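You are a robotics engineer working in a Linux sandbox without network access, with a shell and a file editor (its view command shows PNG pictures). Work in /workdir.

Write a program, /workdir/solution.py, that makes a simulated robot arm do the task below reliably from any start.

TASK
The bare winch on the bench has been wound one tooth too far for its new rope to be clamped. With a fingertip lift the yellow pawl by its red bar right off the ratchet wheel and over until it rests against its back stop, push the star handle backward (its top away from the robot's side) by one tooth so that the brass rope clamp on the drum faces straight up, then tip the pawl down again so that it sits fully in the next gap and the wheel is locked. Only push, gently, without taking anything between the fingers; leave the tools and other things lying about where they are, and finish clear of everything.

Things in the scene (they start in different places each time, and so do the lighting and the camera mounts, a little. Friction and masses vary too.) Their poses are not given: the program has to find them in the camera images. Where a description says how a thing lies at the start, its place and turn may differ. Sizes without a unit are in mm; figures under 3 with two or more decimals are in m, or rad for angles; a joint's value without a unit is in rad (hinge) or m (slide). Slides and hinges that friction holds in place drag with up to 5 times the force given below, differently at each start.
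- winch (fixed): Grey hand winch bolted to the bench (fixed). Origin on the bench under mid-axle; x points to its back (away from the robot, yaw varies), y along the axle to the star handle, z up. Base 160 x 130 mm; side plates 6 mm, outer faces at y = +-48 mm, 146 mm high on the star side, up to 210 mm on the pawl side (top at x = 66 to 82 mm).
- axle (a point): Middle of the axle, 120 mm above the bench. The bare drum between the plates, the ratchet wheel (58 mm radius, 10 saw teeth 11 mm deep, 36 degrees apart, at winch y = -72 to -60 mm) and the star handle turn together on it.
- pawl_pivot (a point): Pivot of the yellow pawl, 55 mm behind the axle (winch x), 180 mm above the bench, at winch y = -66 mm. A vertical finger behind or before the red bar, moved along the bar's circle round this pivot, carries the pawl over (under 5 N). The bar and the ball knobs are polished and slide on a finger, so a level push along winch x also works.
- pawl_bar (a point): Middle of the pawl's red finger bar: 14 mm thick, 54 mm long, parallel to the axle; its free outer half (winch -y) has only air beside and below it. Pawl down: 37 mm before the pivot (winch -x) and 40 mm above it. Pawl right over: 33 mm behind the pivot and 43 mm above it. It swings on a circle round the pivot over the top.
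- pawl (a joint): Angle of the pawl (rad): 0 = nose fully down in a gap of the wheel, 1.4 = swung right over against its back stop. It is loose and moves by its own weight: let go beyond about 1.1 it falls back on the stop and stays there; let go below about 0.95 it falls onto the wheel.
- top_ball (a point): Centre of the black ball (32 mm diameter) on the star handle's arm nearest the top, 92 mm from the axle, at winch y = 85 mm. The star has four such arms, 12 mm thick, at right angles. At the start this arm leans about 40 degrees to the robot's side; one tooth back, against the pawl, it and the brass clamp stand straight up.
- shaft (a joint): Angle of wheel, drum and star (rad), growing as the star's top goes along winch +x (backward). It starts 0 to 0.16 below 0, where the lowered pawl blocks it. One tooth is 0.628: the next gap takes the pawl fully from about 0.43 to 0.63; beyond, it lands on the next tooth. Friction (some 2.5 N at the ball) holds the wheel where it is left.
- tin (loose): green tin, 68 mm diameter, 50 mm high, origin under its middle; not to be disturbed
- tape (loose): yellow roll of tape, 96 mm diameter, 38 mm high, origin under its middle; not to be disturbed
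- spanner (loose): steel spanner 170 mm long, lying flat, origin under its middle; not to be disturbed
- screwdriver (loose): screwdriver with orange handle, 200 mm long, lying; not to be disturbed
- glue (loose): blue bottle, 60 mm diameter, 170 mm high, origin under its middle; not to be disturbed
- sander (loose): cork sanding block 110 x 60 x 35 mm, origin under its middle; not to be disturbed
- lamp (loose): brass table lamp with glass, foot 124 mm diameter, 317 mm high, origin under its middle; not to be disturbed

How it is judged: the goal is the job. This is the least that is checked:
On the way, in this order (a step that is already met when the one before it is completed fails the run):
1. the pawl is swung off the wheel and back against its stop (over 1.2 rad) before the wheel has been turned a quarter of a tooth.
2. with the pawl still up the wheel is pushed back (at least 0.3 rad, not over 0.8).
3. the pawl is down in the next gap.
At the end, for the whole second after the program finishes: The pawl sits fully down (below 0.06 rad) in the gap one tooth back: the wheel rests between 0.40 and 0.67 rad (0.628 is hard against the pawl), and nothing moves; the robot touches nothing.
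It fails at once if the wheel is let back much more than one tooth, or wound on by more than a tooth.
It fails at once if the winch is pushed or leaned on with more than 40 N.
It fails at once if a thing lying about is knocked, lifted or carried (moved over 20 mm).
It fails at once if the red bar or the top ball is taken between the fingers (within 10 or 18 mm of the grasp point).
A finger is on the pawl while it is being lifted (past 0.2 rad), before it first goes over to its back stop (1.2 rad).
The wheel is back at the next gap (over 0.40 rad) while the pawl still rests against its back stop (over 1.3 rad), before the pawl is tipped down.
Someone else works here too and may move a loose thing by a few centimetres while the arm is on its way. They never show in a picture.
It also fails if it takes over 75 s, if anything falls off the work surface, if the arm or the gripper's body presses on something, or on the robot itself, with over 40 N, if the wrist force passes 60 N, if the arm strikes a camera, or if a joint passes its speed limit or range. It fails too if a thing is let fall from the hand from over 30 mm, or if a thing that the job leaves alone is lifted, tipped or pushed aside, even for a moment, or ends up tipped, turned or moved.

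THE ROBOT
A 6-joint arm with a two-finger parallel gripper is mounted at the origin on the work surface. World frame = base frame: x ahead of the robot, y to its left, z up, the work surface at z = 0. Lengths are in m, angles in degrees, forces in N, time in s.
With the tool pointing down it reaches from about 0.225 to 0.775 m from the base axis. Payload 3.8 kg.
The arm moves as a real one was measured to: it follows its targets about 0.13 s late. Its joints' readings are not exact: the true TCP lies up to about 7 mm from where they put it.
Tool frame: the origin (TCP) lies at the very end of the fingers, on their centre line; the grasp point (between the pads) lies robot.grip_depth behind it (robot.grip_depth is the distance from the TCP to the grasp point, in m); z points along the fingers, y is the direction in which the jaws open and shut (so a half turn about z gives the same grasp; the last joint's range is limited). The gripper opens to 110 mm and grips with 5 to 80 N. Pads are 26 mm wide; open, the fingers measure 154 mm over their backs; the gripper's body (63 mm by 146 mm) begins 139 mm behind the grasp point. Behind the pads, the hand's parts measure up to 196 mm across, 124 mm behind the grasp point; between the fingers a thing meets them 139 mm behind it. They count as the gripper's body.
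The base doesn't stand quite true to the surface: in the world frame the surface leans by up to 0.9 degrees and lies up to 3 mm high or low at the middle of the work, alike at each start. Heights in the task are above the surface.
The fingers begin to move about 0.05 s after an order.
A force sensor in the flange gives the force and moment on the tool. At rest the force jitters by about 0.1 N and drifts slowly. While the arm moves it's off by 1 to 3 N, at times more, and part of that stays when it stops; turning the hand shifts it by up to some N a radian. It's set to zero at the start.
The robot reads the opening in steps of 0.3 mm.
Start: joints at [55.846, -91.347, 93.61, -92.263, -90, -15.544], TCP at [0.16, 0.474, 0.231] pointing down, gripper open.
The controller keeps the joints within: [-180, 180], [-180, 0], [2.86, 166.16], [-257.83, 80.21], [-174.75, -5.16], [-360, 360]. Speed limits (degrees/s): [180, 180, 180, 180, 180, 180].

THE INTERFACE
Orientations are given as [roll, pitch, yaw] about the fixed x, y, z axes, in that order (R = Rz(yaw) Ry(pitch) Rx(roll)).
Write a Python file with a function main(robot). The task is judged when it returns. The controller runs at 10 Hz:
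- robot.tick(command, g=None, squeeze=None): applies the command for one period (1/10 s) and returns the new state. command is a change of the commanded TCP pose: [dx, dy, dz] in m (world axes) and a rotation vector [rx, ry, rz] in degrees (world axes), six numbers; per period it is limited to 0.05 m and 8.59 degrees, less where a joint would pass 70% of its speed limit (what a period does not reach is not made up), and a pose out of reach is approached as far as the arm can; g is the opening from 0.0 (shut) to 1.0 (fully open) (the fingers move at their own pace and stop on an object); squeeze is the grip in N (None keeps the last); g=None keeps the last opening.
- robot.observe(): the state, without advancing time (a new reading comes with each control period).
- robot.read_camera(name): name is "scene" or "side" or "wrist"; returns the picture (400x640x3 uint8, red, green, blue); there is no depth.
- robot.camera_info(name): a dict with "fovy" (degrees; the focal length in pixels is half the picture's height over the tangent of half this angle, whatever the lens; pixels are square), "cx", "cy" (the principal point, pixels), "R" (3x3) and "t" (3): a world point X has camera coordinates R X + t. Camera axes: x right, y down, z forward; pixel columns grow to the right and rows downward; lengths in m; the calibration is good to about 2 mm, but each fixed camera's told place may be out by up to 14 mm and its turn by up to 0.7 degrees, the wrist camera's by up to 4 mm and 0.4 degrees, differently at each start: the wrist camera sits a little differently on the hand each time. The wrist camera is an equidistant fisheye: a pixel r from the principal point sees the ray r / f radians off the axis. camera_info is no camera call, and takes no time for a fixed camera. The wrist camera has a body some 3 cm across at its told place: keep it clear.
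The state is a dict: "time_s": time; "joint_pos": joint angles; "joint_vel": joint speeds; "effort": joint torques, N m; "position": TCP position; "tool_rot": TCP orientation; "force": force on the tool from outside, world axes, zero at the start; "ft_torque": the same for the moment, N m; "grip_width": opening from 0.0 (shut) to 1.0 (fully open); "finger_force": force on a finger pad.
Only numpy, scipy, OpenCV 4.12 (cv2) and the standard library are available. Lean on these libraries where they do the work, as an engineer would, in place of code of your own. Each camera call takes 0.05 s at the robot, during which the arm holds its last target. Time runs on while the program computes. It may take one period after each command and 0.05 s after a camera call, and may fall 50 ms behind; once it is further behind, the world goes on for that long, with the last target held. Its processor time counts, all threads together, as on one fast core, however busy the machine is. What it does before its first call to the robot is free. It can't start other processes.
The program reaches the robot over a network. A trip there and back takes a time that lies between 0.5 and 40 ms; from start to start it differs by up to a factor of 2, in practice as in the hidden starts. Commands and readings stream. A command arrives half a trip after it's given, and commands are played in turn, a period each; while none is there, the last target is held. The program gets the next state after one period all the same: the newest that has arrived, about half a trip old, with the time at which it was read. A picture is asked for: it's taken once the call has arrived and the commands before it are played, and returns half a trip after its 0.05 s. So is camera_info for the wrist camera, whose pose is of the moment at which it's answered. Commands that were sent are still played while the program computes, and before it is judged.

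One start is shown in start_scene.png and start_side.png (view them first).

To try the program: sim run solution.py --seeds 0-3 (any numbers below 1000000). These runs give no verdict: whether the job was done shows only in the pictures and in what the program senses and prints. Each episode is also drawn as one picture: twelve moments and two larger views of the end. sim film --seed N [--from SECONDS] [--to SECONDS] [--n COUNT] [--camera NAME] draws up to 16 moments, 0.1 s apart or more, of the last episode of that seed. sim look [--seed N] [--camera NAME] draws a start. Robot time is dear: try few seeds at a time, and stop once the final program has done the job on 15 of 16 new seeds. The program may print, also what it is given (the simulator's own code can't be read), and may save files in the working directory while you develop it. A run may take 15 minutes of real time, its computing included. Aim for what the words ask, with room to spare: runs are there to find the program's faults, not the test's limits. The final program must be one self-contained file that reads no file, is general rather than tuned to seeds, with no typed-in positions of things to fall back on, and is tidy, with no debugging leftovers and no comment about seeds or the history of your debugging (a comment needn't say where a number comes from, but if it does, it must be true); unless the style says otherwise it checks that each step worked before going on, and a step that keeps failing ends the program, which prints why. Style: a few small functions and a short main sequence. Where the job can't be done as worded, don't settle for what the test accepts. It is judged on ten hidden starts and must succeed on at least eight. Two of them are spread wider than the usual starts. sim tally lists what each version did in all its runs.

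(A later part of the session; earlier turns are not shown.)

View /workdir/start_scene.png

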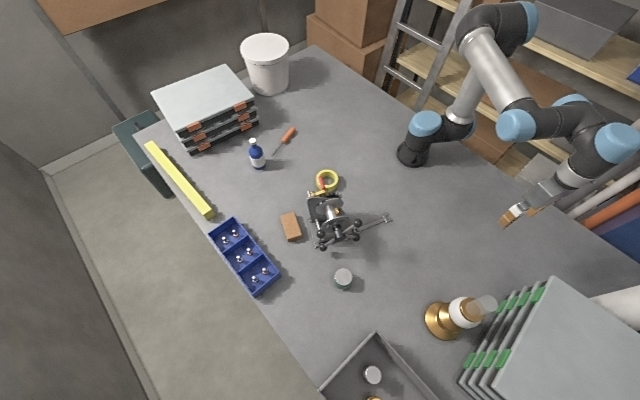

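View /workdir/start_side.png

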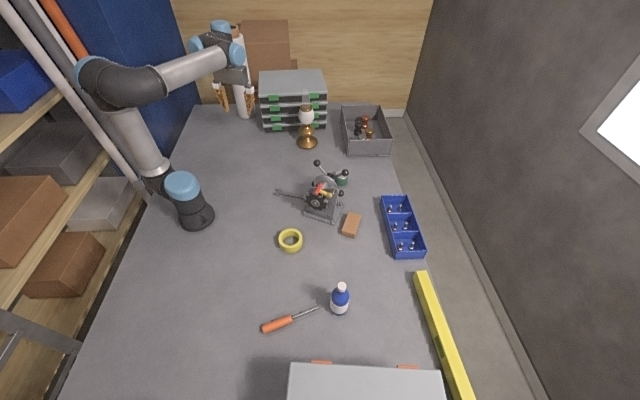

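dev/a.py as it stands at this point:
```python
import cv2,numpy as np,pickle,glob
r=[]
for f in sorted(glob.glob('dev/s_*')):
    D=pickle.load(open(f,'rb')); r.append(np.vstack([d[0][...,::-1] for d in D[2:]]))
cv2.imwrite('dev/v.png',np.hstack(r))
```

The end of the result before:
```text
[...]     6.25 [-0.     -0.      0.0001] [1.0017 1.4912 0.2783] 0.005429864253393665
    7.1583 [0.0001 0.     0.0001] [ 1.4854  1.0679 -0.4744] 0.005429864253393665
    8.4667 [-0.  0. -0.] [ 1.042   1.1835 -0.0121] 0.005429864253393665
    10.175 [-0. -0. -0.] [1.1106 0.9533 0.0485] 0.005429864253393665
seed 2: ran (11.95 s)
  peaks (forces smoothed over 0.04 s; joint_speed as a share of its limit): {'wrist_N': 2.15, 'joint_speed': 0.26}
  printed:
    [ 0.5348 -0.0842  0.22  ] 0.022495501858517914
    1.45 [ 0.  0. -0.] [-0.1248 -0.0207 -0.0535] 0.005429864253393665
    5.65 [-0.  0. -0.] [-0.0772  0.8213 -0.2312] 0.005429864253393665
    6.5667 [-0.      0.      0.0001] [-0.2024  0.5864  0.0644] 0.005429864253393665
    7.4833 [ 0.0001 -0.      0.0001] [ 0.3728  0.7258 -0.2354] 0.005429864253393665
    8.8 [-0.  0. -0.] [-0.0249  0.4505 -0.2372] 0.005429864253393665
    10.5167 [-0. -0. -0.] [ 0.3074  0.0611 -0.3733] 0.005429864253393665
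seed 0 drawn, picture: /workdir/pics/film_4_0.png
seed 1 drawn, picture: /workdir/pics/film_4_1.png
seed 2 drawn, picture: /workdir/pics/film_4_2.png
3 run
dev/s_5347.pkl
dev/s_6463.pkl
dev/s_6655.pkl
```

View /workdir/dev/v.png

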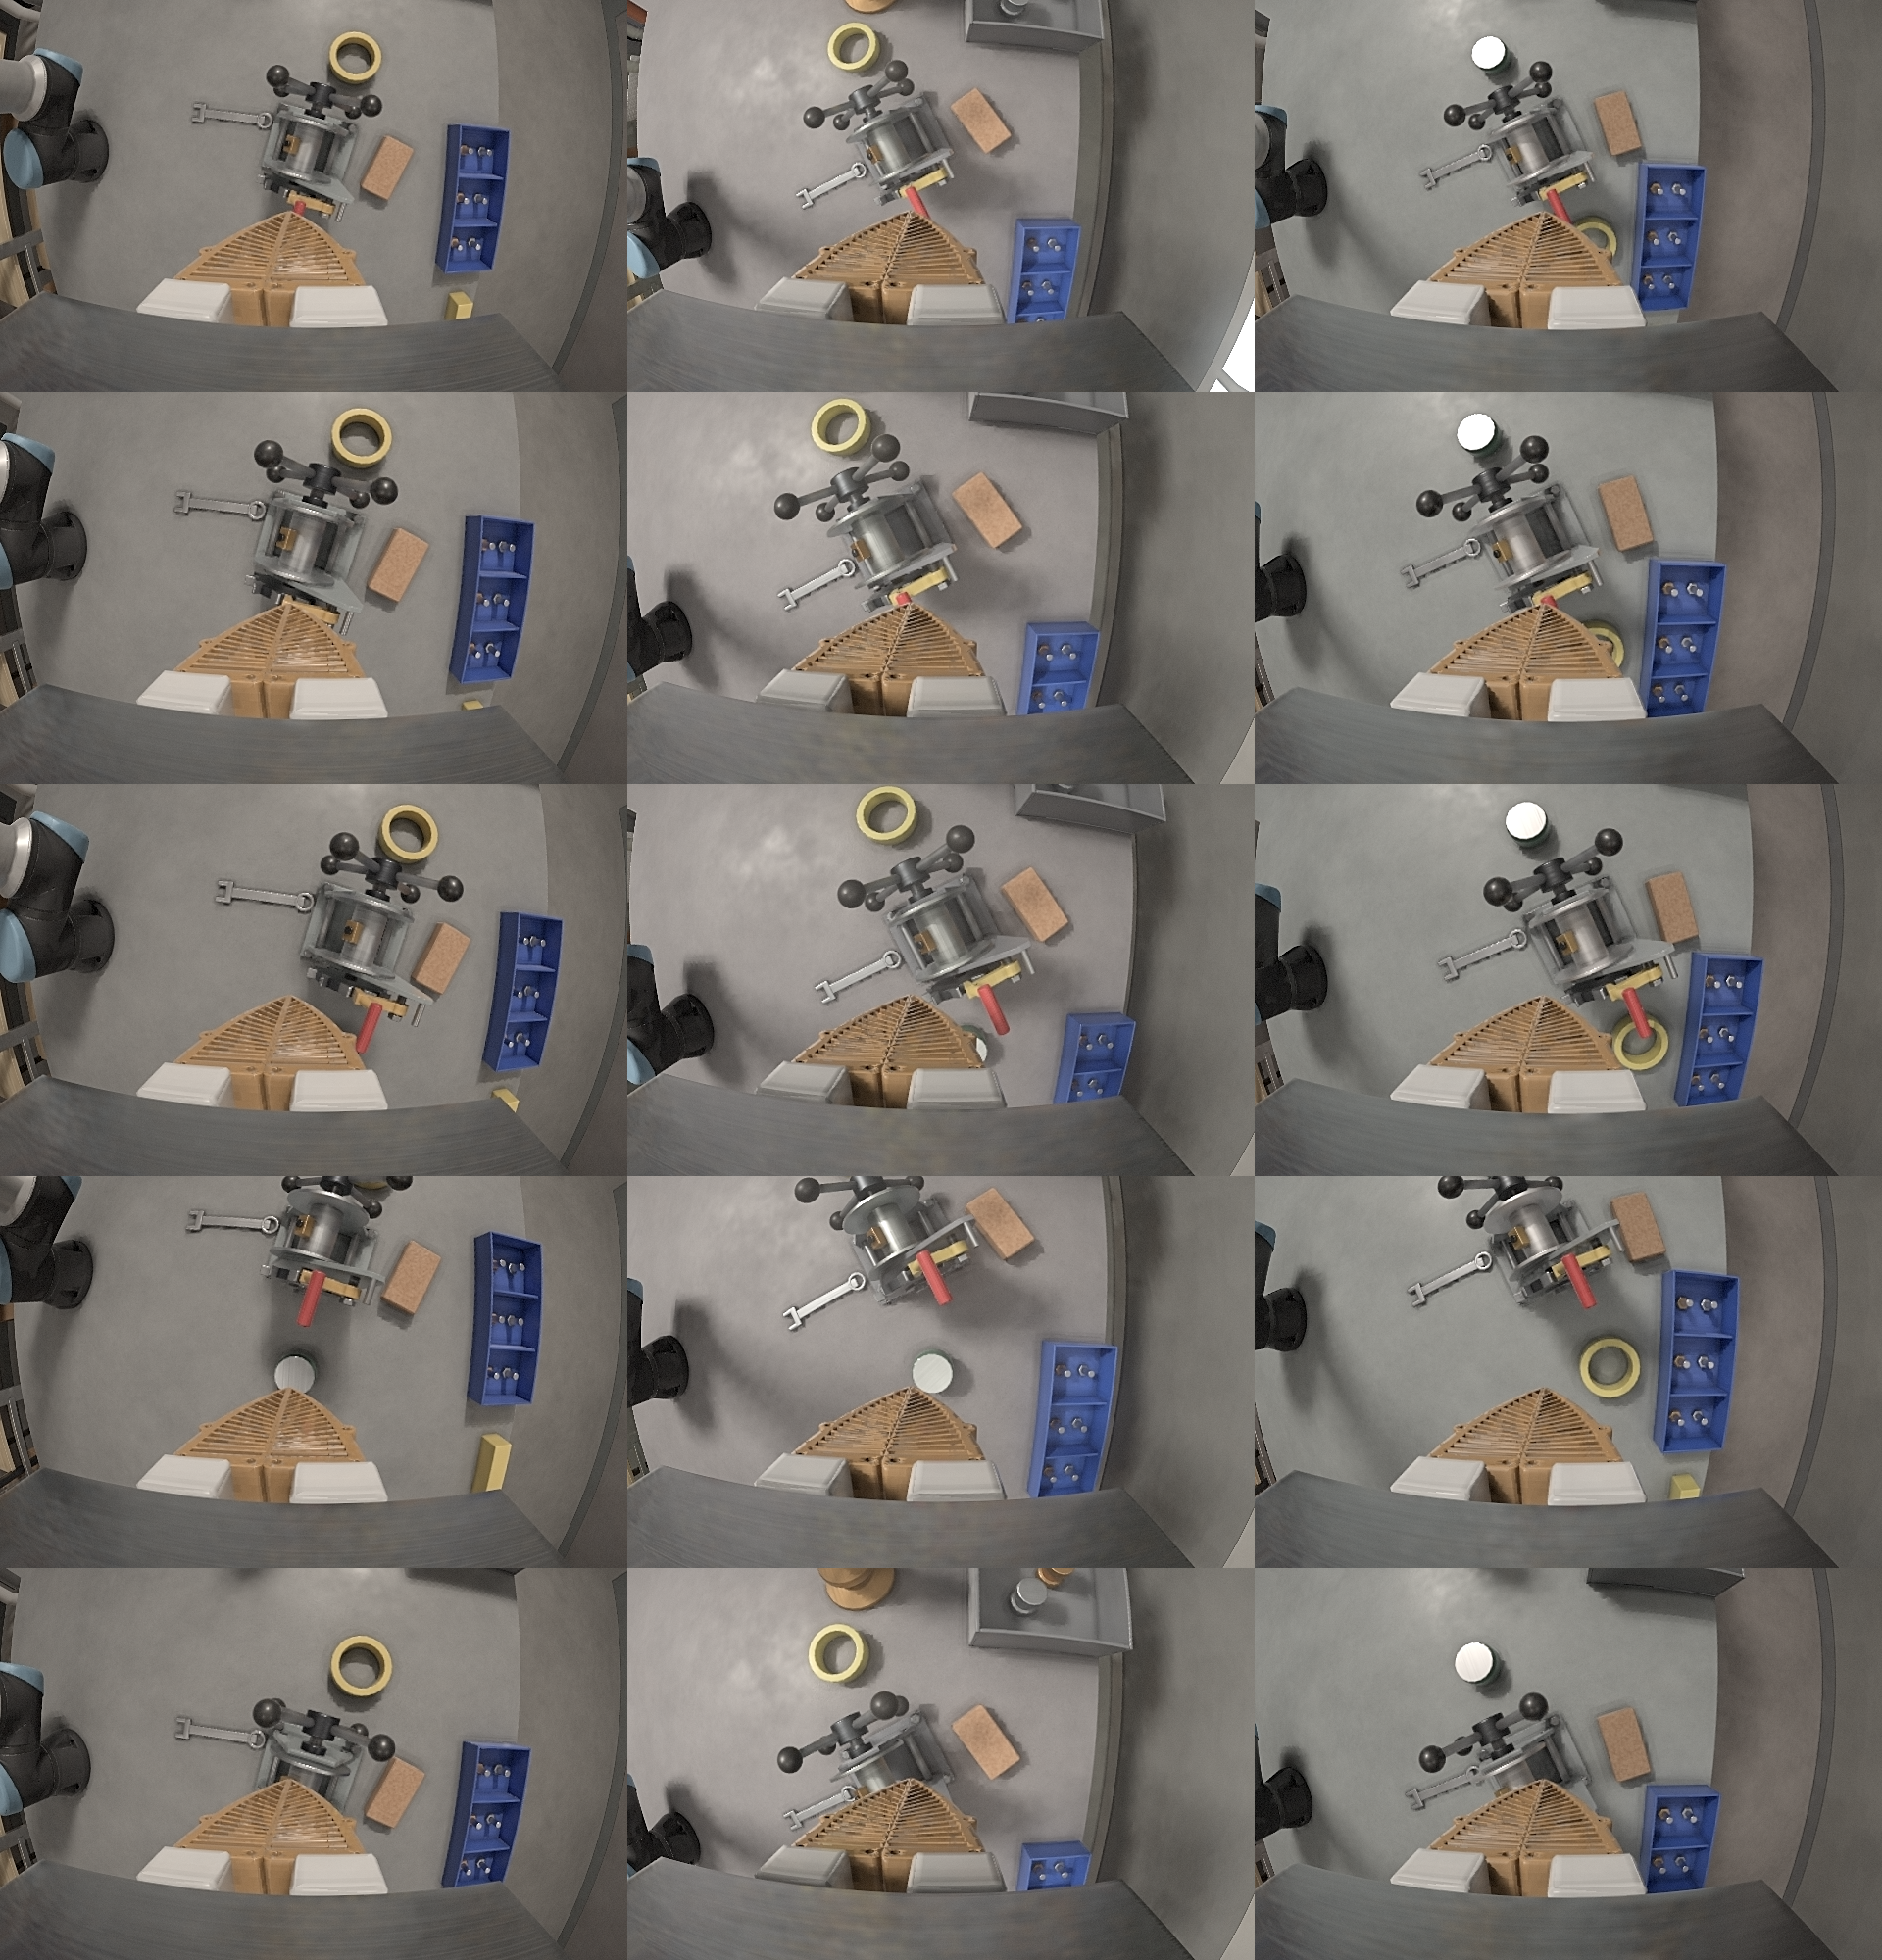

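```bash
cd /workdir; cat > dev/a.py <<'E'
import cv2,numpy as np,pickle,glob
r=[]
for f in sorted(glob.glob('dev/s_*')):
    D=pickle.load(open(f,'rb')); r.append(cv2.resize(D[4][0][20:300,200:480,::-1],None,fx=2.3,fy=2.3,interpolation=cv2.INTER_CUBIC))
    im,i,s=D[4]
    from scipy.spatial.transform import Rotation as Rot
    R=Rot.from_euler('xyz',s['tool_rot'],degrees=True).as_matrix()
    print(R.T@(-i['R'].T@i['t']-s['position']), i['fovy'],i['cx'],i['cy'])
    f=200/np.tan(np.radians(i['fovy'])/2)
    for dx in (0,-.005,-.01):
        X=i['R']@(s['position']+R@[dx,0,0])+i['t']; th=np.arctan2(np.hypot(*X[:2]),X[2]); print(X[:2]/np.hypot(*X[:2])*th*f+[i['cx'],i['cy']])
r2=[cv2.resize(pickle.load(open(f,'rb'))[5][0][195:265,262:332,::-1],(644,644),interpolation=cv2.INTER_NEAREST) for f in sorted(glob.glob('dev/s_*'))]
cv2.imwrite('dev/v.png',np.vstack([np.hstack(r),np.hstack(r2)]))
E
python3 dev/a.py
```

View /workdir/dev/v.png

```text
[-0.0635158  -0.01944317 -0.22147418] 65.70646984690485 321.4008486352117 200.85876708637804
[295.54400175 224.95415919]
[295.40783004 218.47066053]
[295.27796187 211.91485229]
[-0.06351884 -0.01942854 -0.22146994] 65.70646984690485 321.4008486352117 200.85876708637804
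[295.55984977 224.96016664]
[295.42376565 218.47658266]
[295.29398135 211.92068169]
[-0.06352098 -0.01943068 -0.22146404] 65.70646984690485 321.4008486352117 200.85876708637804
[295.55564815 224.96401612]
[295.41957105 218.48031859]
[295.28979529 211.92429701]
```

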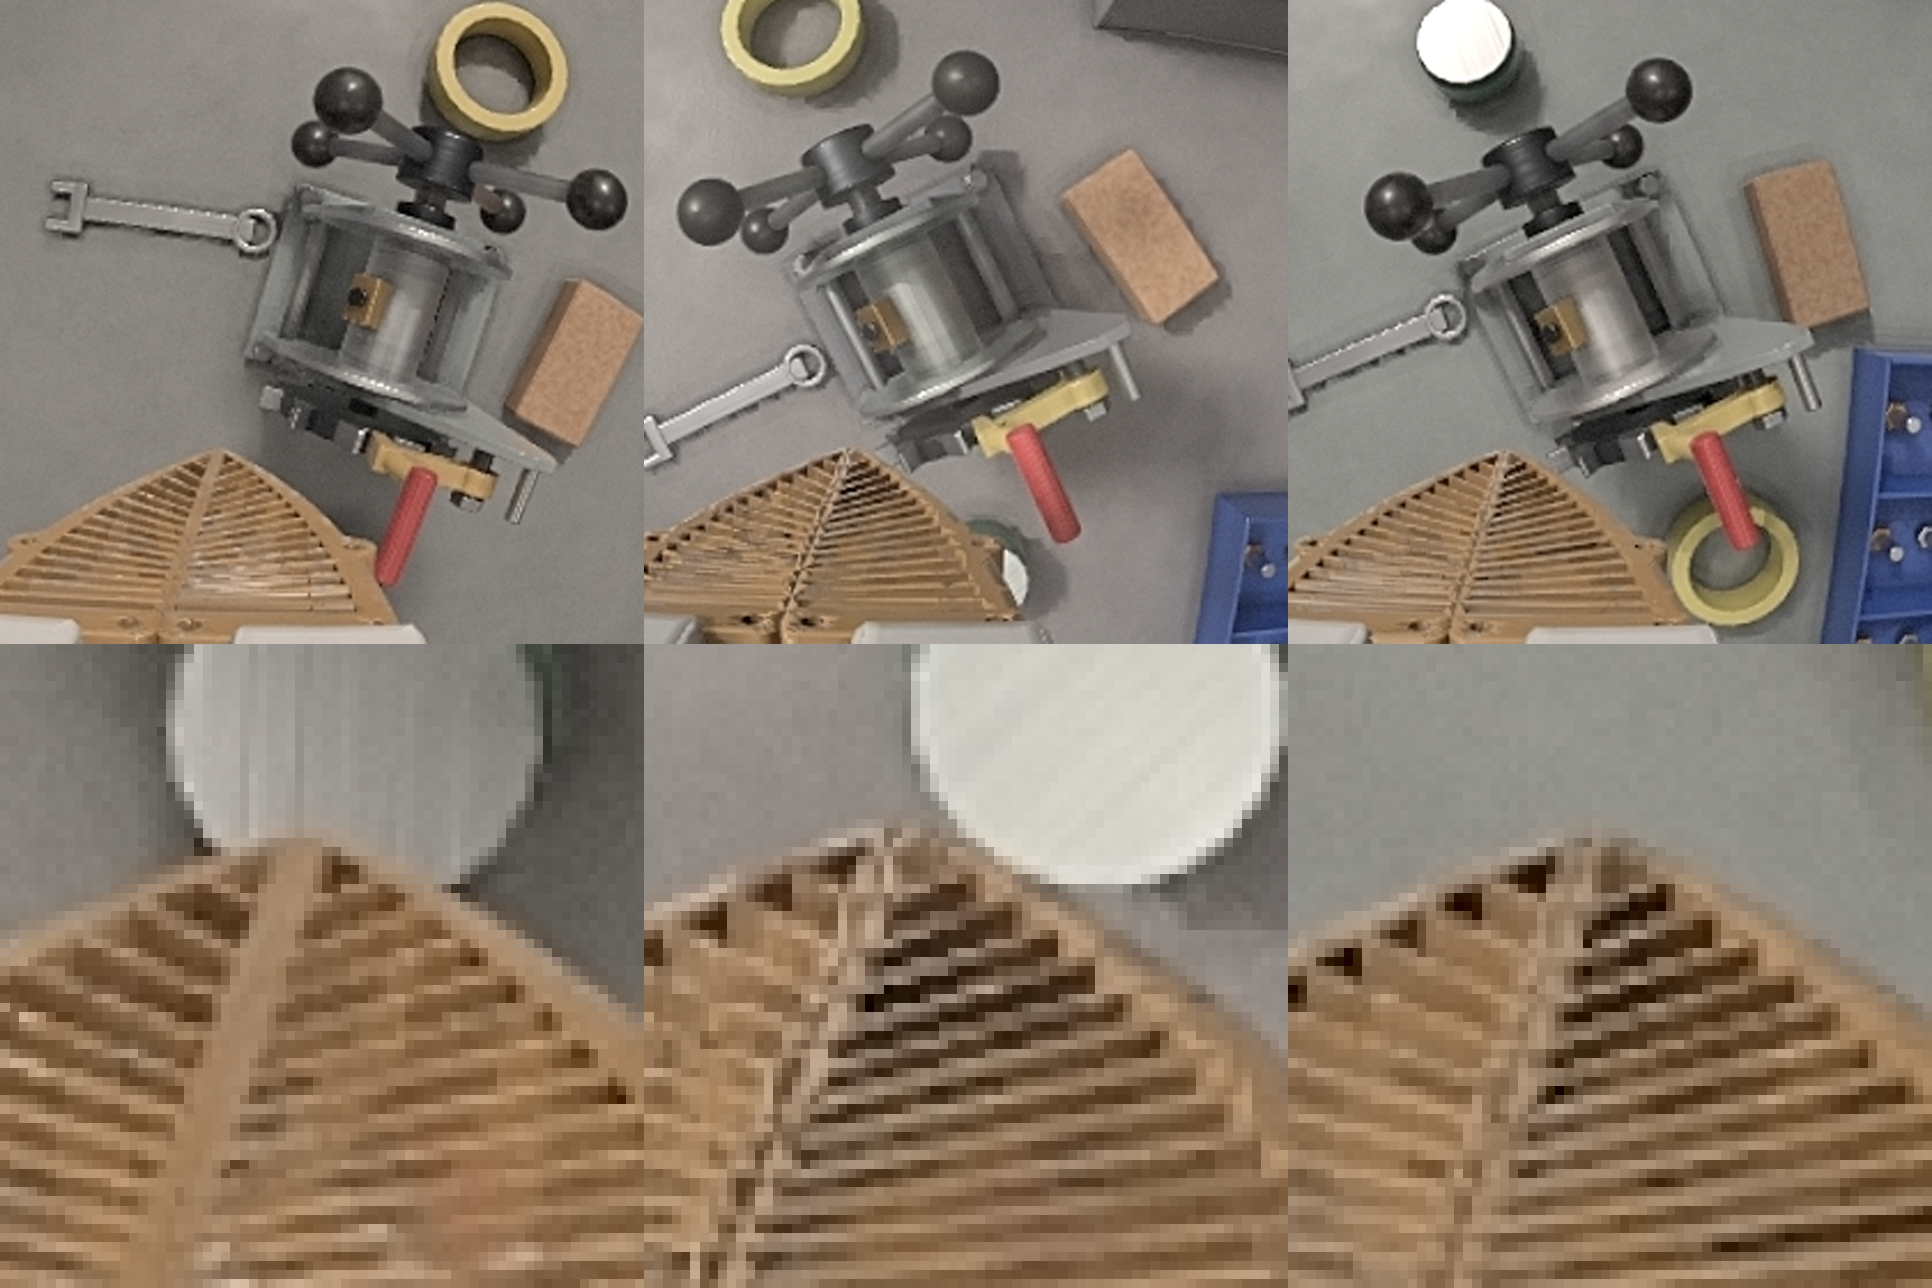

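```bash
cd /workdir; cat > solution.py <<'E'
"""Let a hand winch back by one tooth, pushing with the shut fingers only.

The fixed cameras find the red pawl bar roughly. The wrist camera then fits the winch's pose
to the bar and the black balls, and reads the pawl and shaft angles after every push.
Lengths are in m and angles in rad; "local" means the winch's own frame.
"""
from dataclasses import dataclass

import cv2
import numpy as np
from scipy.optimize import least_squares
from scipy.spatial.transform import Rotation

# The winch.
PIVOT_X, PIVOT_Z = 0.055, 0.180
BAR_Y, BAR_RADIUS, BAR_LENGTH = -0.099, 0.007, 0.054
BAR_ARM, BAR_DOWN = np.hypot(0.037, 0.040), np.arctan2(-0.037, 0.040)
AXLE_Z, STAR_Y, STAR_ARM, BALL_RADIUS = 0.120, 0.085, 0.092, 0.016
TOOTH, PAWL_STOP = 0.628, 1.4

TIP_HALF_WIDTH = 0.0075


class Failure(Exception):
    """A step that cannot be completed."""


def bar_at(pawl):
    """Local middle of the red bar."""
    a = BAR_DOWN + pawl
    return np.array([PIVOT_X + BAR_ARM * np.sin(a), BAR_Y, PIVOT_Z + BAR_ARM * np.cos(a)])


def ball_at(shaft, arm=0):
    """Local centre of a ball of the star; arm 0 is the top one."""
    a = shaft - TOOTH + arm * np.pi / 2
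    return np.array([STAR_ARM * np.sin(a), STAR_Y, AXLE_Z + STAR_ARM * np.cos(a)])


@dataclass
class Winch:
    origin: np.ndarray
    yaw: float

    def direction(self, local):
        return Rotation.from_euler("z", self.yaw).apply(local)

    def world(self, local):
        return self.origin + self.direction(local)


class View:
    """A picture with its camera model."""

    def __init__(self, image, info, fisheye):
        self.image, self.fisheye = image, fisheye
        self.hsv = cv2.cvtColor(image, cv2.COLOR_RGB2HSV)
        self.R = np.asarray(info["R"])
        self.eye = -self.R.T @ info["t"]
        self.centre = np.array([info["cx"], info["cy"]])
        self.f = len(image) / 2 / np.tan(np.radians(info["fovy"]) / 2)

    def project(self, point):
        x, y, z = self.R @ (point - self.eye)
        r = max(np.hypot(x, y), 1e-9)
        return self.centre + self.f * np.array([x, y]) / r * (np.arctan2(r, z) if self.fisheye else r / z)

    def on_level(self, pixel, z):
        """The world point at height z that a pixel sees."""
        u = (pixel - self.centre) / self.f
        r = max(np.linalg.norm(u), 1e-9)
        ray = self.R.T @ np.append(u, r / np.tan(r) if self.fisheye else 1.0)
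        return self.eye + ray * (z - self.eye[2]) / ray[2]


def red_blobs(view, min_area):
    hue, sat, val = cv2.split(view.hsv)
    mask = (((hue < 6) | (hue > 170)) & (sat > 75) & (val > 40)).astype(np.uint8)
    mask = cv2.morphologyEx(mask, cv2.MORPH_CLOSE, np.ones((3, 3), np.uint8))
    count, labels, stats, _ = cv2.connectedComponentsWithStats(mask)
    return [np.argwhere(labels == i)[:, ::-1] for i in range(1, count) if stats[i, cv2.CC_STAT_AREA] >= min_area]


def find_bar(view, near):
    """Pixels of the two ends of the red bar's axis, or None if no whole bar lies near the point."""
    for blob in sorted(red_blobs(view, 150), key=len, reverse=True):
        corners = cv2.boxPoints(cv2.minAreaRect(blob.astype(np.float32)))
        middles = (corners + np.roll(corners, 1, axis=0)) / 2
        ends = max(middles[0::2], middles[1::2], key=lambda e: np.linalg.norm(e[0] - e[1]))
        a, b = (view.on_level(end, near[2]) for end in ends)
        if abs(np.linalg.norm(a - b) - BAR_LENGTH) < 0.010 and np.linalg.norm((a + b) / 2 - near) < 0.07:
            return ends
    return None


def find_ball(view, near, search, zoom=3):
    """Pixel of a dark disc of a ball's size within `search` pixels of the point, or None."""
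    guess = view.project(near)
    radius = view.f * BALL_RADIUS / np.linalg.norm(near - view.eye)
    half = int(radius + 3)
    size = 2 * (half + search) + 1
    grey = cv2.getRectSubPix(cv2.cvtColor(view.image, cv2.COLOR_RGB2GRAY), (size, size), tuple(guess))
    grey = cv2.resize(grey.astype(np.float32), None, fx=zoom, fy=zoom, interpolation=cv2.INTER_CUBIC)
    slope = np.dstack(np.gradient(grey)) * zoom
    slope /= np.linalg.norm(slope, axis=2, keepdims=True) + 8
    reach = half * zoom + zoom // 2
    offset = np.dstack(np.mgrid[-reach:reach + 1, -reach:reach + 1]) / zoom
    dist = np.linalg.norm(offset, axis=2, keepdims=True) + 1e-9
    ring = np.exp(-((dist - radius) / 0.8) ** 2)
    score = cv2.matchTemplate(slope, (offset / dist * ring / ring.sum()).astype(np.float32), cv2.TM_CCORR)
    _, best, _, at = cv2.minMaxLoc(score)
    view.best = best
    return guess + np.array(at) / zoom - search if best > 0.3 else None
E
cat > dev/a.py <<'E'
import sys; sys.path.insert(0,'.')
from solution import *
import pickle,glob,time
np.set_printoptions(precision=4,suppress=True)
for f in sorted(glob.glob('dev/s_*')):
    D=pickle.load(open(f,'rb')); V=[View(d[0],d[1],True) for d in D[2:]]
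    near=D[2][2]['position']-[0,.03,.15]
    e=find_bar(V[3],near); a,b=(V[3].on_level(x,.22) for x in e); d=(a-b)*np.sign((a-b)[1]); yaw=np.arctan2(-d[0],d[1])
    w=Winch(np.zeros(3),yaw); w.origin=(a+b)/2-w.world(bar_at(0)); print(f,w,np.linalg.norm(d))
    obs=[];t=time.time()
    for v in V:
        for k in (0,1):
            p=find_ball(v,w.world(ball_at(-.08,k)),20)
            if p is not None: obs.append((v,k,p))
    print(time.time()-t)
    def res(x,obs):
        w=Winch(x[:3],x[3]); return np.concatenate([v.project(w.world(ball_at(x[4],k) if k>=0 else bar_at(0)+[0,x[5],0]))-p for v,k,p in obs])
    bars=[(v,-1,find_bar(v,near).mean(0)) for v in V if find_bar(v,near) is not None]
    r=least_squares(res,[*w.origin,yaw,-.08,0],args=(obs+bars,),loss='cauchy'); print(r.x)
    w=Winch(r.x[:3],r.x[3]);obs=[]
    for v in V:
        for k in range(4):
            p=find_ball(v,w.world(ball_at(r.x[4],k)),5); print('%.2f'%v.best,end=' ')
            if p is not None: obs.append((v,k,p))
    r=least_squares(res,r.x,args=(obs+bars,),loss='cauchy'); print('\n',r.x); print([(V.index(v),k,*e.round(1).tolist()) for (v,k,p),e in zip(obs+bars,r.fun.reshape(-1,2))])
E
python3 dev/a.py
for s in $(seq 8 31); do for c in side; do f=$(sim look --seed $s --camera $c | awk '{print $2}'); cp $f dev/L_${s}_$c.png; done; done
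cat > dev/b.py <<'E'
import sys; sys.path.insert(0,'.')
from solution import *
import pickle,glob
i=pickle.load(open(glob.glob('dev/start_*.pkl')[0],'rb'))['side'][1]
for s in range(32):
    v=View(cv2.imread(f'dev/L_{s}_side.png')[...,::-1].copy(),i,False)
    P=[(v.on_level(b.mean(0),.22),len(b)) for b in red_blobs(v,4)]
    print(s,[(p[:2].round(3).tolist(),n) for p,n in P if p[0]>.1])
E
python3 dev/b.py
```

```text
dev/s_5347.pkl Winch(origin=array([ 0.5437,  0.0025, -0.    ]), yaw=np.float64(-0.31903981185628627)) 0.056752998871733025
0.3649790287017822
[ 0.5368 -0.0091  0.0029 -0.2985 -0.0823  0.0116]
0.60 0.63 0.35 0.45 0.67 0.71 0.46 0.37 0.70 0.77 0.65 0.49 0.11 0.47 0.43 0.38 0.47 0.70 0.28 0.20 
 [ 0.5372 -0.0091  0.0025 -0.3001 -0.0905  0.0116]
[(0, 0, 0.1, 0.3), (0, 1, -0.3, 0.3), (0, 2, -0.1, 1.2), (0, 3, -0.0, 0.8), (1, 0, 0.1, -0.0), (1, 1, -0.3, -0.1), (1, 2, 0.4, 0.5), (1, 3, 0.1, 0.4), (2, 0, -0.1, -1.0), (2, 1, 0.1, -1.1), (2, 2, 0.3, -0.5), (2, 3, 0.0, -0.2), (3, 1, -1.6, -0.1), (3, 2, -0.6, -0.5), (3, 3, -1.3, -0.1), (4, 0, 1.8, 0.1), (4, 1, 1.1, 0.3), (2, -1, 0.9, -0.8), (3, -1, -1.4, 0.6)]
dev/s_6463.pkl Winch(origin=array([ 0.5769,  0.2038, -0.    ]), yaw=np.float64(0.4536302839765491)) 0.0576873441027626
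0.3544783592224121
[ 0.5815  0.1913  0.0055  0.463  -0.1126  0.0117]
0.79 0.57 0.50 0.68 0.77 0.58 0.68 0.72 0.72 0.70 0.57 0.48 0.69 0.12 0.31 0.49 0.76 0.56 0.52 0.51 
 [ 0.5817  0.1917  0.0052  0.4604 -0.1257  0.0116]
[(0, 0, 0.1, -0.1), (0, 1, -0.2, -0.1), (0, 2, 0.4, 0.2), (0, 3, 0.1, 0.1), (1, 0, -0.2, -0.1), (1, 1, -0.9, -0.1), (1, 2, 0.2, 0.4), (1, 3, -0.1, 0.3), (2, 0, -0.0, -0.5), (2, 1, -0.5, -0.1), (2, 2, 0.3, -0.5), (2, 3, -0.4, -0.7), (3, 0, -0.9, -0.1), (3, 2, -1.1, 0.4), (3, 3, -0.7, -0.2), (4, 0, 0.8, -0.0), (4, 1, 0.7, 0.4), (4, 2, 0.8, 0.5), (4, 3, 0.9, 0.6), (2, -1, 0.4, -0.9), (3, -1, 0.0, 0.3)]
dev/s_6655.pkl Winch(origin=array([0.618 , 0.0884, 0.    ]), yaw=np.float64(0.39376967228247717)) 0.05749616156801635
0.3893404006958008
[ 0.619   0.0742  0.0055  0.4362 -0.0902  0.0121]
0.78 0.65 0.50 0.65 0.78 0.73 0.66 0.70 0.62 0.75 0.51 0.46 0.63 0.03 0.41 0.58 0.79 0.69 0.24 0.50 
 [ 0.6187  0.0743  0.0055  0.4363 -0.0846  0.0119]
[(0, 0, 0.3, -0.2), (0, 1, 0.4, 0.3), (0, 2, 0.3, 0.4), (0, 3, 0.3, 0.1), (1, 0, -0.4, 0.1), (1, 1, -0.3, 0.3), (1, 2, -0.1, -0.2), (1, 3, -0.1, 0.4), (2, 0, -0.0, -0.6), (2, 1, -0.4, -0.7), (2, 2, 0.2, -0.2), (2, 3, 0.6, 0.4), (3, 0, -1.0, -0.3), (3, 2, -0.8, -0.5), (3, 3, -0.4, 0.0), (4, 0, 0.6, -0.1), (4, 1, 0.4, 0.1), (4, 3, 0.9, 0.4), (0, -1, 1.2, 1.0), (2, -1, -0.1, -1.0), (3, -1, -0.6, 0.2)]
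0 [([0.764, 0.449], 4), ([0.668, -0.004], 42)]
1 [([0.796, 0.437], 4), ([0.635, 0.11], 34)]
2 [([0.518, -0.099], 30)]
3 [([0.796, 0.456], 20), ([0.52, -0.087], 43)]
4 [([0.595, -0.2], 62)]
5 [([0.606, 0.165], 17), ([0.618, 0.131], 9)]
6 [([0.596, -0.198], 50)]
7 [([0.589, 0.09], 30)]
8 [([0.517, -0.23], 16), ([0.509, -0.27], 17)]
9 [([0.573, -0.169], 38)]
10 [([0.636, 0.062], 4), ([0.643, 0.026], 19)]
11 [([0.441, -0.221], 47)]
12 [([0.541, -0.022], 10), ([0.524, -0.059], 12)]
13 [([0.755, 0.413], 11), ([0.795, 0.427], 4), ([0.794, 0.386], 6), ([0.575, -0.009], 18)]
14 [([0.57, -0.078], 44)]
15 [([0.496, -0.059], 50)]
16 [([0.503, -0.162], 81)]
17 [([0.524, -0.105], 56)]
18 [([0.775, 0.457], 4), ([0.735, 0.386], 4), ([0.61, 0.06], 33)]
19 [([0.539, -0.183], 20), ([0.54, -0.222], 12)]
20 [([0.496, -0.128], 33)]
21 [([0.624, -0.141], 46)]
22 [([0.621, -0.303], 55)]
23 [([0.549, -0.036], 51)]
24 [([0.789, 0.473], 12), ([0.823, 0.444], 4), ([0.769, 0.366], 4), ([0.559, 0.048], 6), ([0.545, 0.011], 7)]
25 [([0.588, -0.207], 56)]
26 [([0.527, -0.248], 73)]
27 [([0.604, -0.269], 64)]
28 [([0.486, -0.179], 80)]
29 [([0.582, -0.093], 35)]
30 [([0.572, -0.103], 37)]
31 [([0.801, 0.355], 4), ([0.6, -0.288], 67)]
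```

```bash
cd /workdir; cat > dev/a.py <<'E'
import sys; sys.path.insert(0,'.')
from solution import *
import pickle,glob,time
np.set_printoptions(precision=4,suppress=True)
o=[]
for f in sorted(glob.glob('dev/s_*')):
    D=pickle.load(open(f,'rb')); V=[View(d[0],d[1],True) for d in D[2:]]
    w=np.min([(v.image[...,0].astype(float)-v.image[...,2])/(v.image.sum(2)+1.) for v in V[1:4]],0)
    print(np.median(w[195:205,280:310]),np.median(w[225:240,285:305]))
    m=w>(np.median(w[195:205,280:310])+np.median(w[225:240,285:305]))/2
    r,c=np.nonzero(m[200:235,275:315]); t=r.min(); print('tip',c[r<t+3].mean()+275,t+200)
    o.append(cv2.resize(np.clip(w[190:290,195:395]*1200,0,255).astype(np.uint8),None,fx=3,fy=3))
    v=V[3]; s=D[5][2]; R=Rotation.from_euler('xyz',s['tool_rot'],degrees=True).as_matrix()
    for row in range(218,256,4):
        c=np.nonzero(m[row,190:400])[0]+190; out=[]
        for col in (c.min(),c.max()):
            p=R.T@(v.on_level(np.array([col,row]),0)-s['position']); e=R.T@(v.eye-s['position']); d=p-e
            # near face x=-(.0075+.045*h)
            k=(-.0075+.045*e[2]-e[0])/(d[0]-.045*d[2]); out.append(e+k*d)
        print(row,'h %.1f half %.1f'%(-out[0][2]*1e3,abs(out[0][1]-out[1][1])*500))
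    v=View(D[0][0],D[0][1],False)
cv2.imwrite('dev/v.png',np.hstack(o))
print(v.on_level(np.array([432,308]),0),v.on_level(np.array([437,314]),0))
E
python3 dev/a.py
```

```text
0.017889144905273935 0.17033365570599612
tip 293.6333333333333 216
218 h 10.0 half 5.3
222 h 22.9 half 11.1
226 h 34.5 half 15.9
230 h 44.9 half 19.0
234 h 54.5 half 22.7
238 h 63.2 half 25.5
242 h 71.2 half 27.9
246 h 78.5 half 28.7
250 h 85.3 half 30.5
254 h 92.2 half 34.6
0.016326628531216515 0.1513878278584161
tip 289.9047619047619 215
218 h 10.1 half 7.1
222 h 23.0 half 11.8
226 h 34.6 half 16.2
230 h 45.1 half 20.0
234 h 54.7 half 23.4
238 h 63.5 half 26.2
242 h 71.5 half 28.0
246 h 78.9 half 29.8
250 h 85.7 half 31.1
254 h 92.7 half 36.6
0.01348314606741573 0.13959984409510198
tip 294.82142857142856 216
218 h 9.9 half 5.7
222 h 22.8 half 11.1
226 h 34.4 half 15.9
230 h 44.9 half 19.6
234 h 54.4 half 22.7
238 h 63.2 half 25.8
242 h 71.1 half 27.3
246 h 78.4 half 29.0
250 h 85.3 half 30.8
254 h 91.9 half 35.0
[0.4833 0.522  0.    ] [0.4862 0.5465 0.    ]
```

```bash
cd /workdir; cat > solution.py <<'E'
"""Let a hand winch back by one tooth, pushing with the shut fingers only.

The fixed cameras find the red pawl bar roughly. The wrist camera then fits the winch's pose
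to the bar and the black balls, and reads the pawl and shaft angles after every push.
Lengths are in m and angles in rad; "local" means the winch's own frame.
"""
from dataclasses import dataclass
from itertools import product

import cv2
import numpy as np
from scipy.optimize import least_squares
from scipy.spatial.transform import Rotation

# The winch.
PIVOT_X, PIVOT_Z = 0.055, 0.180
BAR_Y, BAR_RADIUS, BAR_LENGTH = -0.087, 0.007, 0.054
BAR_ARM, BAR_DOWN = np.hypot(0.037, 0.040), np.arctan2(-0.037, 0.040)
AXLE_Z, STAR_Y, STAR_ARM, BALL_RADIUS = 0.120, 0.085, 0.092, 0.016
TOOTH, PAWL_STOP, SHAFT_START = 0.628, 1.4, -0.08

# The shut fingers form a wedge, whose broad faces do the pushing.
TIP_HALF_WIDTH = 0.0075
WEDGE_ANGLE = np.radians(21)
CONTACT_HEIGHT, CONTACT_HALF_THICKNESS = 0.014, 0.0075
HAND_LENGTH, UPRIGHT_REACH = 0.34, 0.75

# The plan.
TRANSIT_Z, HOVER_Z = 0.36, 0.265
LOOK_FROM, SECOND_LOOK_FROM = (-0.04, -0.09, 0.32), (-0.10, -0.07, 0.29)
BAR_PUSH_Y = -0.103
STAND_OFF = 0.010
FORWARD_LEAN, BACKWARD_LEAN = np.radians(15), np.radians(-8)
SHAFT_AIM, SHAFT_OK = 0.57, (0.51, 0.61)
TRIES = 3


class Failure(Exception):
    """A step that cannot be completed."""


# ---------------------------------------------------------------- geometry

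def bar_at(pawl, y=BAR_Y):
    """Local point on the red bar's axis, by default its middle."""
    a = BAR_DOWN + pawl
    return np.array([PIVOT_X + BAR_ARM * np.sin(a), y, PIVOT_Z + BAR_ARM * np.cos(a)])


def ball_at(shaft, spoke=0):
    """Local centre of a ball of the star; spoke 0 is the top one."""
    a = shaft - TOOTH + spoke * np.pi / 2
    return np.array([STAR_ARM * np.sin(a), STAR_Y, AXLE_Z + STAR_ARM * np.cos(a)])


@dataclass
class Winch:
    origin: np.ndarray
    yaw: float

    def world(self, local):
        return self.origin + Rotation.from_euler("z", self.yaw).apply(local)

    def hand(self, lean=0.0):
        """Hand pointing down, jaws along local x, the tip leading along +x by the lean."""
        return Rotation.from_euler("ZYZX", [0, 0, 0, 0][:0] or [0, 0, 0]) if False else (
            Rotation.from_euler("ZY", [self.yaw, -lean]) * Rotation.from_euler("ZX", [-np.pi / 2, np.pi]))


class View:
    """A picture with its camera model."""

    def __init__(self, robot, name):
        info = robot.camera_info(name)
        self.image = robot.read_camera(name)
        self.fisheye = name == "wrist"
        self.R = np.asarray(info["R"])
        self.eye = -self.R.T @ info["t"]
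        self.centre = np.array([info["cx"], info["cy"]])
        self.f = len(self.image) / 2 / np.tan(np.radians(info["fovy"]) / 2)

    def project(self, point):
        x, y, z = self.R @ (point - self.eye)
        r = max(np.hypot(x, y), 1e-9)
        return self.centre + self.f * np.array([x, y]) / r * (np.arctan2(r, z) if self.fisheye else r / z)

    def on_level(self, pixel, z):
        """The world point at height z that a pixel sees."""
        u = (pixel - self.centre) / self.f
        r = max(np.linalg.norm(u), 1e-9)
        ray = self.R.T @ np.append(u, r / np.tan(r) if self.fisheye else 1.0)
        return self.eye + ray * (z - self.eye[2]) / ray[2]


# ---------------------------------------------------------------- motion

class Arm:
    """Smooth, force-guarded moves of the commanded TCP pose, with the fingers shut."""

    def __init__(self, robot):
        self.robot = robot
        state = robot.observe()
        self.position = np.array(state["position"])
        self.rotation = Rotation.from_euler("xyz", state["tool_rot"], degrees=True)
        self.camera_error = np.zeros(3)

    def step(self, position, rotation):
        turn = (rotation * self.rotation.inv()).as_rotvec(degrees=True)
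        state = self.robot.tick(np.r_[position - self.position, turn], g=0.0, squeeze=20)
        self.position, self.rotation = position, rotation
        return state

    def settle(self, ticks=3):
        for _ in range(ticks):
            self.step(self.position, self.rotation)

    def follow(self, points, speed, force_limit, rotation=None):
        """Run through the points; stop and return False if the force changes by over the limit."""
        points = np.vstack([self.position, points])
        along = np.r_[0, np.cumsum(np.linalg.norm(np.diff(points, axis=0), axis=1))]
        start = self.rotation
        turn = np.zeros(3) if rotation is None else (rotation * start.inv()).as_rotvec()
        ticks = int(10 * max(along[-1] / speed, np.linalg.norm(turn) / 0.6)) + 3
        pace = np.minimum(np.minimum(np.arange(ticks), np.arange(ticks)[::-1]) + 1, 4)
        rest = np.array(self.robot.observe()["force"])
        for share in np.cumsum(pace) / pace.sum():
            target = np.array([np.interp(share * along[-1], along, axis) for axis in points.T])
            state = self.step(target, Rotation.from_rotvec(share * turn) * start)
            if np.linalg.norm(state["force"] - rest) > force_limit:
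                self.step(np.array(state["position"]), self.rotation)
                return False
        return True

    def move(self, points, rotation=None, speed=0.15, force_limit=12):
        """A move through free air."""
        if not self.follow(points, speed, force_limit, rotation):
            raise Failure("the hand met something on its way")

    def look(self):
        self.settle(4)
        view = View(self.robot, "wrist")
        view.eye += self.rotation.apply(self.camera_error)
        view.tip = self.position + self.rotation.apply([-TIP_HALF_WIDTH, 0, 0])
        return view


# ---------------------------------------------------------------- vision

def red_blobs(view, min_area):
    hue, sat, val = cv2.split(cv2.cvtColor(view.image, cv2.COLOR_RGB2HSV))
    mask = (((hue < 6) | (hue > 170)) & (sat > 75) & (val > 40)).astype(np.uint8)
    mask = cv2.morphologyEx(mask, cv2.MORPH_CLOSE, np.ones((3, 3), np.uint8))
    count, labels, stats, _ = cv2.connectedComponentsWithStats(mask)
    return [np.argwhere(labels == i)[:, ::-1] for i in range(1, count) if stats[i, cv2.CC_STAT_AREA] >= min_area]


def find_bar(view, near):
    """Pixels of the two ends of the red bar's axis, or None if no whole bar lies near the point."""
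    for blob in sorted(red_blobs(view, 150), key=len, reverse=True):
        corners = cv2.boxPoints(cv2.minAreaRect(blob.astype(np.float32)))
        middles = (corners + np.roll(corners, 1, axis=0)) / 2
        ends = max(middles[0::2], middles[1::2], key=lambda e: np.linalg.norm(e[0] - e[1]))
        a, b = (view.on_level(end, near[2]) for end in ends)
        if abs(np.linalg.norm(a - b) - BAR_LENGTH) < 0.010 and np.linalg.norm((a + b) / 2 - near) < 0.07:
            return ends
    return None


def find_ball(view, near, search, zoom=3):
    """Pixel of a dark disc of a ball's size within `search` pixels of the point, or None."""
    guess = view.project(near)
    radius = view.f * BALL_RADIUS / np.linalg.norm(near - view.eye)
    half = int(radius + 3)
    size = 2 * (half + search) + 1
    grey = cv2.getRectSubPix(cv2.cvtColor(view.image, cv2.COLOR_RGB2GRAY), (size, size), tuple(guess))
    grey = cv2.resize(grey.astype(np.float32), None, fx=zoom, fy=zoom, interpolation=cv2.INTER_CUBIC)
    slope = np.dstack(np.gradient(grey)) * zoom
    slope /= np.linalg.norm(slope, axis=2, keepdims=True) + 8
    reach = half * zoom + zoom // 2
    offset = np.dstack(np.mgrid[-reach:reach + 1, -reach:reach + 1]) / zoom
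    dist = np.linalg.norm(offset, axis=2, keepdims=True) + 1e-9
    ring = np.exp(-((dist - radius) / 0.8) ** 2)
    score = cv2.matchTemplate(slope, (offset / dist * ring / ring.sum()).astype(np.float32), cv2.TM_CCORR)
    _, best, _, at = cv2.minMaxLoc(score)
    return guess + np.array(at) / zoom - search if best > 0.35 else None


def find_balls(views, winch, shaft, spokes, search):
    """(view, spoke, pixel) of each ball that is seen."""
    seen = [(v, s, find_ball(v, winch.world(ball_at(shaft, s)), search)) for v, s in product(views, spokes)]
    return [sighting for sighting in seen if sighting[2] is not None]


def ball_errors(balls, winch, shaft):
    return [view.project(winch.world(ball_at(shaft, spoke))) - pixel for view, spoke, pixel in balls]


def correct_camera(arm, views):
    """Shift the wrist camera's told place so that the orange fingertip is where it is seen."""
    view = views[-1]
    col, row = view.project(view.tip).round().astype(int)
    patches = np.array([v.image[row - 15:row + 20, col - 20:col + 20] for v in views], float)
    orange = ((patches[..., 0] - patches[..., 2]) / (patches.sum(axis=3) + 1)).min(axis=0)
    background, finger = np.median(orange[:5]), np.median(orange[-5:])
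    if finger - background < 0.04:
        raise Failure("the fingertip is not visible in the wrist camera")
    wedge = cv2.morphologyEx((orange > (background + finger) / 2).astype(np.uint8), cv2.MORPH_OPEN, np.ones((2, 2)),
                             anchor=(-1, -1)) if False else orange > (background + finger) / 2
    rows, cols = np.nonzero(wedge)
    apex = np.array([cols[rows < rows.min() + 3].mean() + col - 20, rows.min() + row - 15])
    arm.camera_error = arm.rotation.inv().apply(view.tip - view.on_level(apex, view.tip[2]))
    for v in views:
        v.eye += v.R.T @ view.R @ arm.rotation.apply(arm.camera_error)


def spot_bar(robot):
    """Rough place of the bar: where both fixed cameras see something red at its height."""
    for _ in range(TRIES):
        views = [View(robot, name) for name in ("scene", "side")]
        spots = [[v.on_level(blob.mean(axis=0), bar_at(0)[2]) for blob in red_blobs(v, 4)] for v in views]
        pairs = [(a, b) for a, b in product(*spots) if np.linalg.norm(a - b) < 0.06 and 0.2 < np.hypot(*a[:2]) < 0.85]
        if pairs:
            return np.mean(min(pairs, key=lambda p: np.linalg.norm(p[0] - p[1])), axis=0)
    raise Failure("the fixed cameras do not show the red bar")


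def guess_winch(view, near):
    """Winch pose from the lowered bar alone."""
    ends = find_bar(view, near)
    if ends is None:
        raise Failure("the wrist camera does not show the red bar")
    a, b = (view.on_level(end, near[2]) for end in ends)
    back = np.cross(a - b, [0, 0, 1])
    back *= np.sign(back @ near)
    winch = Winch(np.zeros(3), np.arctan2(back[1], back[0]))
    winch.origin = (a + b) / 2 - winch.world(bar_at(0))
    return winch


def fit_winch(views, winch):
    """Winch pose and shaft angle that best explain the lowered bar and the balls in all views."""
    bars = [(view, find_bar(view, winch.world(bar_at(0)))) for view in views]
    bars = [(view, ends.mean(axis=0)) for view, ends in bars if ends is not None]

    def errors(x):
        trial = Winch(x[:3], x[3])
        return np.ravel(ball_errors(balls, trial, x[4]) + [v.project(trial.world(bar_at(0))) - p for v, p in bars])

    shaft = SHAFT_START
    for spokes, search in ((range(2), 22), (range(4), 5)):
        balls = find_balls(views, winch, shaft, spokes, search)
        if len(balls) < 3 or not bars:
            raise Failure("the wrist camera does not show the bar and the star's balls")
        fit = least_squares(errors, [*winch.origin, winch.yaw, shaft], loss="cauchy")
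        winch, shaft = Winch(fit.x[:3], fit.x[3]), fit.x[4]
    if np.median(np.abs(fit.fun)) > 1.5 or abs(winch.origin[2]) > 0.025 or abs(shaft - SHAFT_START) > 0.2:
        raise Failure("the pictures do not fit the winch")
    print("fit", fit.x, len(balls), len(bars), np.median(np.abs(fit.fun)), np.abs(fit.fun).max())
    return winch, shaft


def survey(arm, bar):
    """Go over the winch and measure its pose and its shaft angle."""
    facing = Winch(np.zeros(3), np.arctan2(bar[1], bar[0]))
    facing.origin = bar - facing.world(bar_at(0))
    first = facing.world(LOOK_FROM) - facing.world((0, 0.02, 0)) + facing.origin
    arm.move([[*arm.position[:2], TRANSIT_Z], [*first[:2], TRANSIT_Z], first], facing.hand(), speed=0.22)
    views = [arm.look()]
    winch = guess_winch(views[0], bar)
    for place in (SECOND_LOOK_FROM, LOOK_FROM):
        arm.move(winch.world(place), winch.hand())
        views.append(arm.look())
    correct_camera(arm, views)
    print("cam", arm.camera_error)
    return fit_winch(views, guess_winch(views[-1], bar))


def inspect(arm, winch, shaft):
    """Go to the viewpoint and read the pawl angle and the shaft angle, expected near `shaft`."""
    arm.move(winch.world(LOOK_FROM), winch.hand())
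    for _ in range(TRIES):
        view = arm.look()
        ends = find_bar(view, winch.world(bar_at(PAWL_STOP / 2)))
        balls = find_balls([view], winch, shaft, (0, 1, 3), 20)
        if ends is not None and len(balls) >= 2:
            pawl = least_squares(lambda x: view.project(winch.world(bar_at(x[0]))) - ends.mean(axis=0), [0.7]).x[0]
            fit = least_squares(lambda x: np.ravel(ball_errors(balls, winch, x[0])), [shaft], loss="cauchy")
            print(f"{arm.robot.observe()['time_s']:4.1f} s: pawl {pawl:.3f}, shaft {fit.x[0]:.3f}", fit.fun.round(1))
            return pawl, fit.x[0]
    raise Failure("the pawl and the star cannot be seen")


# ---------------------------------------------------------------- pushes

def push(arm, winch, centres, radius, speed, force_limit):
    """Carry a round thing through the local centres with a face of the wedge, then lift clear."""
    sense = np.sign(centres[-1][0] - centres[0][0])
    furthest = max(np.hypot(*winch.world(c - [sense * (radius + STAND_OFF + CONTACT_HALF_THICKNESS), 0, 0])[:2])
                   for c in centres)
    lean = max(FORWARD_LEAN if sense > 0 else BACKWARD_LEAN, (furthest - UPRIGHT_REACH) / HAND_LENGTH)
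    to_centre = np.array([sense * (CONTACT_HALF_THICKNESS + radius * np.cos(WEDGE_ANGLE)), 0,
                          CONTACT_HEIGHT - radius * np.sin(WEDGE_ANGLE)])
    path = winch.world(np.array(centres) - Rotation.from_euler("y", -lean).apply(to_centre))
    off = winch.world((-sense * STAND_OFF, 0, 0)) - winch.origin
    before = path[0] + off
    hover = winch.origin[2] + HOVER_Z
    arm.move([*before[:2], hover], winch.hand(lean))
    arm.move(before, speed=0.07, force_limit=8)
    arm.settle(2)
    done = arm.follow(path, speed, force_limit)
    arm.settle(2)
    after = arm.position + off
    arm.move([after, [*after[:2], hover]], speed=0.08, force_limit=np.inf)
    return done


def push_pawl(arm, winch, start, end):
    push(arm, winch, [bar_at(a, BAR_PUSH_Y) for a in np.linspace(start, end, 12)], BAR_RADIUS, 0.025, 8)


def push_star(arm, winch, start, end):
    push(arm, winch, [ball_at(a) for a in np.linspace(start, end, 12)], BALL_RADIUS, 0.02, 28)


def lift_pawl(arm, winch, shaft):
    pawl = 0.0
    for attempt in range(TRIES):
        push_pawl(arm, winch, pawl, 1.28 + 0.08 * attempt)
        pawl, shaft = inspect(arm, winch, shaft)
        if pawl > PAWL_STOP - 0.1:
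            return shaft
    raise Failure("the pawl does not stay against its back stop")


def turn_back(arm, winch, shaft):
    aim = SHAFT_AIM
    for _ in range(TRIES):
        push_star(arm, winch, shaft, aim)
        pawl, shaft = inspect(arm, winch, aim)
        if pawl < PAWL_STOP - 0.1:
            raise Failure("the pawl fell while the wheel was turned")
        if SHAFT_OK[0] < shaft < SHAFT_OK[1]:
            return shaft
    raise Failure("the wheel does not come to the next gap")


def lower_pawl(arm, winch, shaft):
    for attempt in range(TRIES):
        push_pawl(arm, winch, PAWL_STOP, 0.7 - 0.1 * attempt)
        pawl, shaft = inspect(arm, winch, shaft)
        if pawl < 0.06:
            return shaft
    raise Failure("the pawl does not drop into the gap")


def main(robot):
    arm = Arm(robot)
    try:
        winch, shaft = survey(arm, spot_bar(robot))
        shaft = lift_pawl(arm, winch, shaft)
        shaft = turn_back(arm, winch, shaft)
        shaft = lower_pawl(arm, winch, shaft)
        print("done")
    except Failure as why:
        print("stopped:", why)
E
python3 - <<'E'
import re
s=open('/workdir/solution.py').read()
s=s.replace('''Rotation.from_euler("ZYZX", [0, 0, 0, 0][:0] or [0, 0, 0]) if False else (
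            Rotation.from_euler("ZY", [self.yaw, -lean]) * Rotation.from_euler("ZX", [-np.pi / 2, np.pi]))''','''Rotation.from_euler("ZY", [self.yaw, -lean]) * Rotation.from_euler("ZX", [-np.pi / 2, np.pi])''')
s=re.sub(r'    wedge = cv2.morph.*?\n.*?\n    rows, cols = np.nonzero\(wedge\)','    rows, cols = np.nonzero(orange > (background + finger) / 2)',s)
open('/workdir/solution.py','w').write(s)
E
cat > dev/tail.py <<'E'

_main=main
def main(robot):
    import pickle
    np.set_printoptions(precision=4,suppress=True,linewidth=200)
    log=[];pics=[];marks=[]
    class P:
        def __getattr__(s,k): return getattr(robot,k)
        def tick(s,c,**k):
            st=robot.tick(c,**k); log.append((np.array(c),st)); return st
        def read_camera(s,n):
            im=robot.read_camera(n); pics.append((n,im,s.info,robot.observe())); return im
        def camera_info(s,n):
            s.info=robot.camera_info(n); return s.info
    global push
    _p=push
    def push(arm,winch,*a,**k):
        i=len(log); r=_p(arm,winch,*a,**k); marks.append((i,len(log),winch.origin,winch.yaw,a)); return r
    try: _main(P())
    finally:
        n='/workdir/dev/log_%s.pkl'%str(int(pics[0][1].sum()))[-5:]; print(n)
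        pickle.dump((log,pics,marks),open(n,'wb'))
E
cat solution.py dev/tail.py > dev/try.py; sim run dev/try.py --seeds 0-1
```

```text
seed 0: ran (40.98 s, 0.17 s of it while the program computed)
  peaks (forces smoothed over 0.04 s; joint_speed as a share of its limit): {'wrist_N': 32.31, 'joint_speed': 0.3}
  printed:
    cam [-0.0014 -0.0011 -0.    ]
    fit [ 0.6214  0.0745  0.0063  0.4348 -0.0833] 12 3 0.29108121487982075 1.0624900316946082
    15.6 s: pawl 1.426, shaft -0.079 [-0.4 -0.1 -0.2  0.1 -0.9 -0. ]
    23.6 s: pawl 1.425, shaft 0.753 [  0.   13.  -21.6  16.4]
    31.6 s: pawl 1.424, shaft 0.753 [  0.   13.  -21.6  16.4]
    39.6 s: pawl 1.425, shaft 0.753 [  0.   13.  -21.6  16.4]
    stopped: the wheel does not come to the next gap
    /workdir/dev/log_19786.pkl
seed 1: ran (24.54 s, 0.25 s of it while the program computed)
  peaks (forces smoothed over 0.04 s; joint_speed as a share of its limit): {'wrist_N': 12.34, 'joint_speed': 0.33}
  printed:
    cam [-0.0006 -0.005  -0.    ]
    fit [ 0.5885  0.1915  0.0064  0.4576 -0.1266] 12 3 0.24620694210508098 0.9120223435400021
    12.4 s: pawl -0.002, shaft -0.122 [-0.4 -0.1 -0.2  0.4 -0.5  0.3]
    17.8 s: pawl 0.004, shaft -0.125 [-0.5  0.  -0.1  0.6 -0.5  0.4]
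    23.2 s: pawl 0.004, shaft -0.124 [-0.3 -0.  -0.3  0.3 -0.7  0.3]
    stopped: the pawl does not stay against its back stop
    /workdir/dev/log_02914.pkl
seed 0 drawn, picture: /workdir/pics/film_6_0.png
seed 1 drawn, picture: /workdir/pics/film_6_1.png
2 run
```

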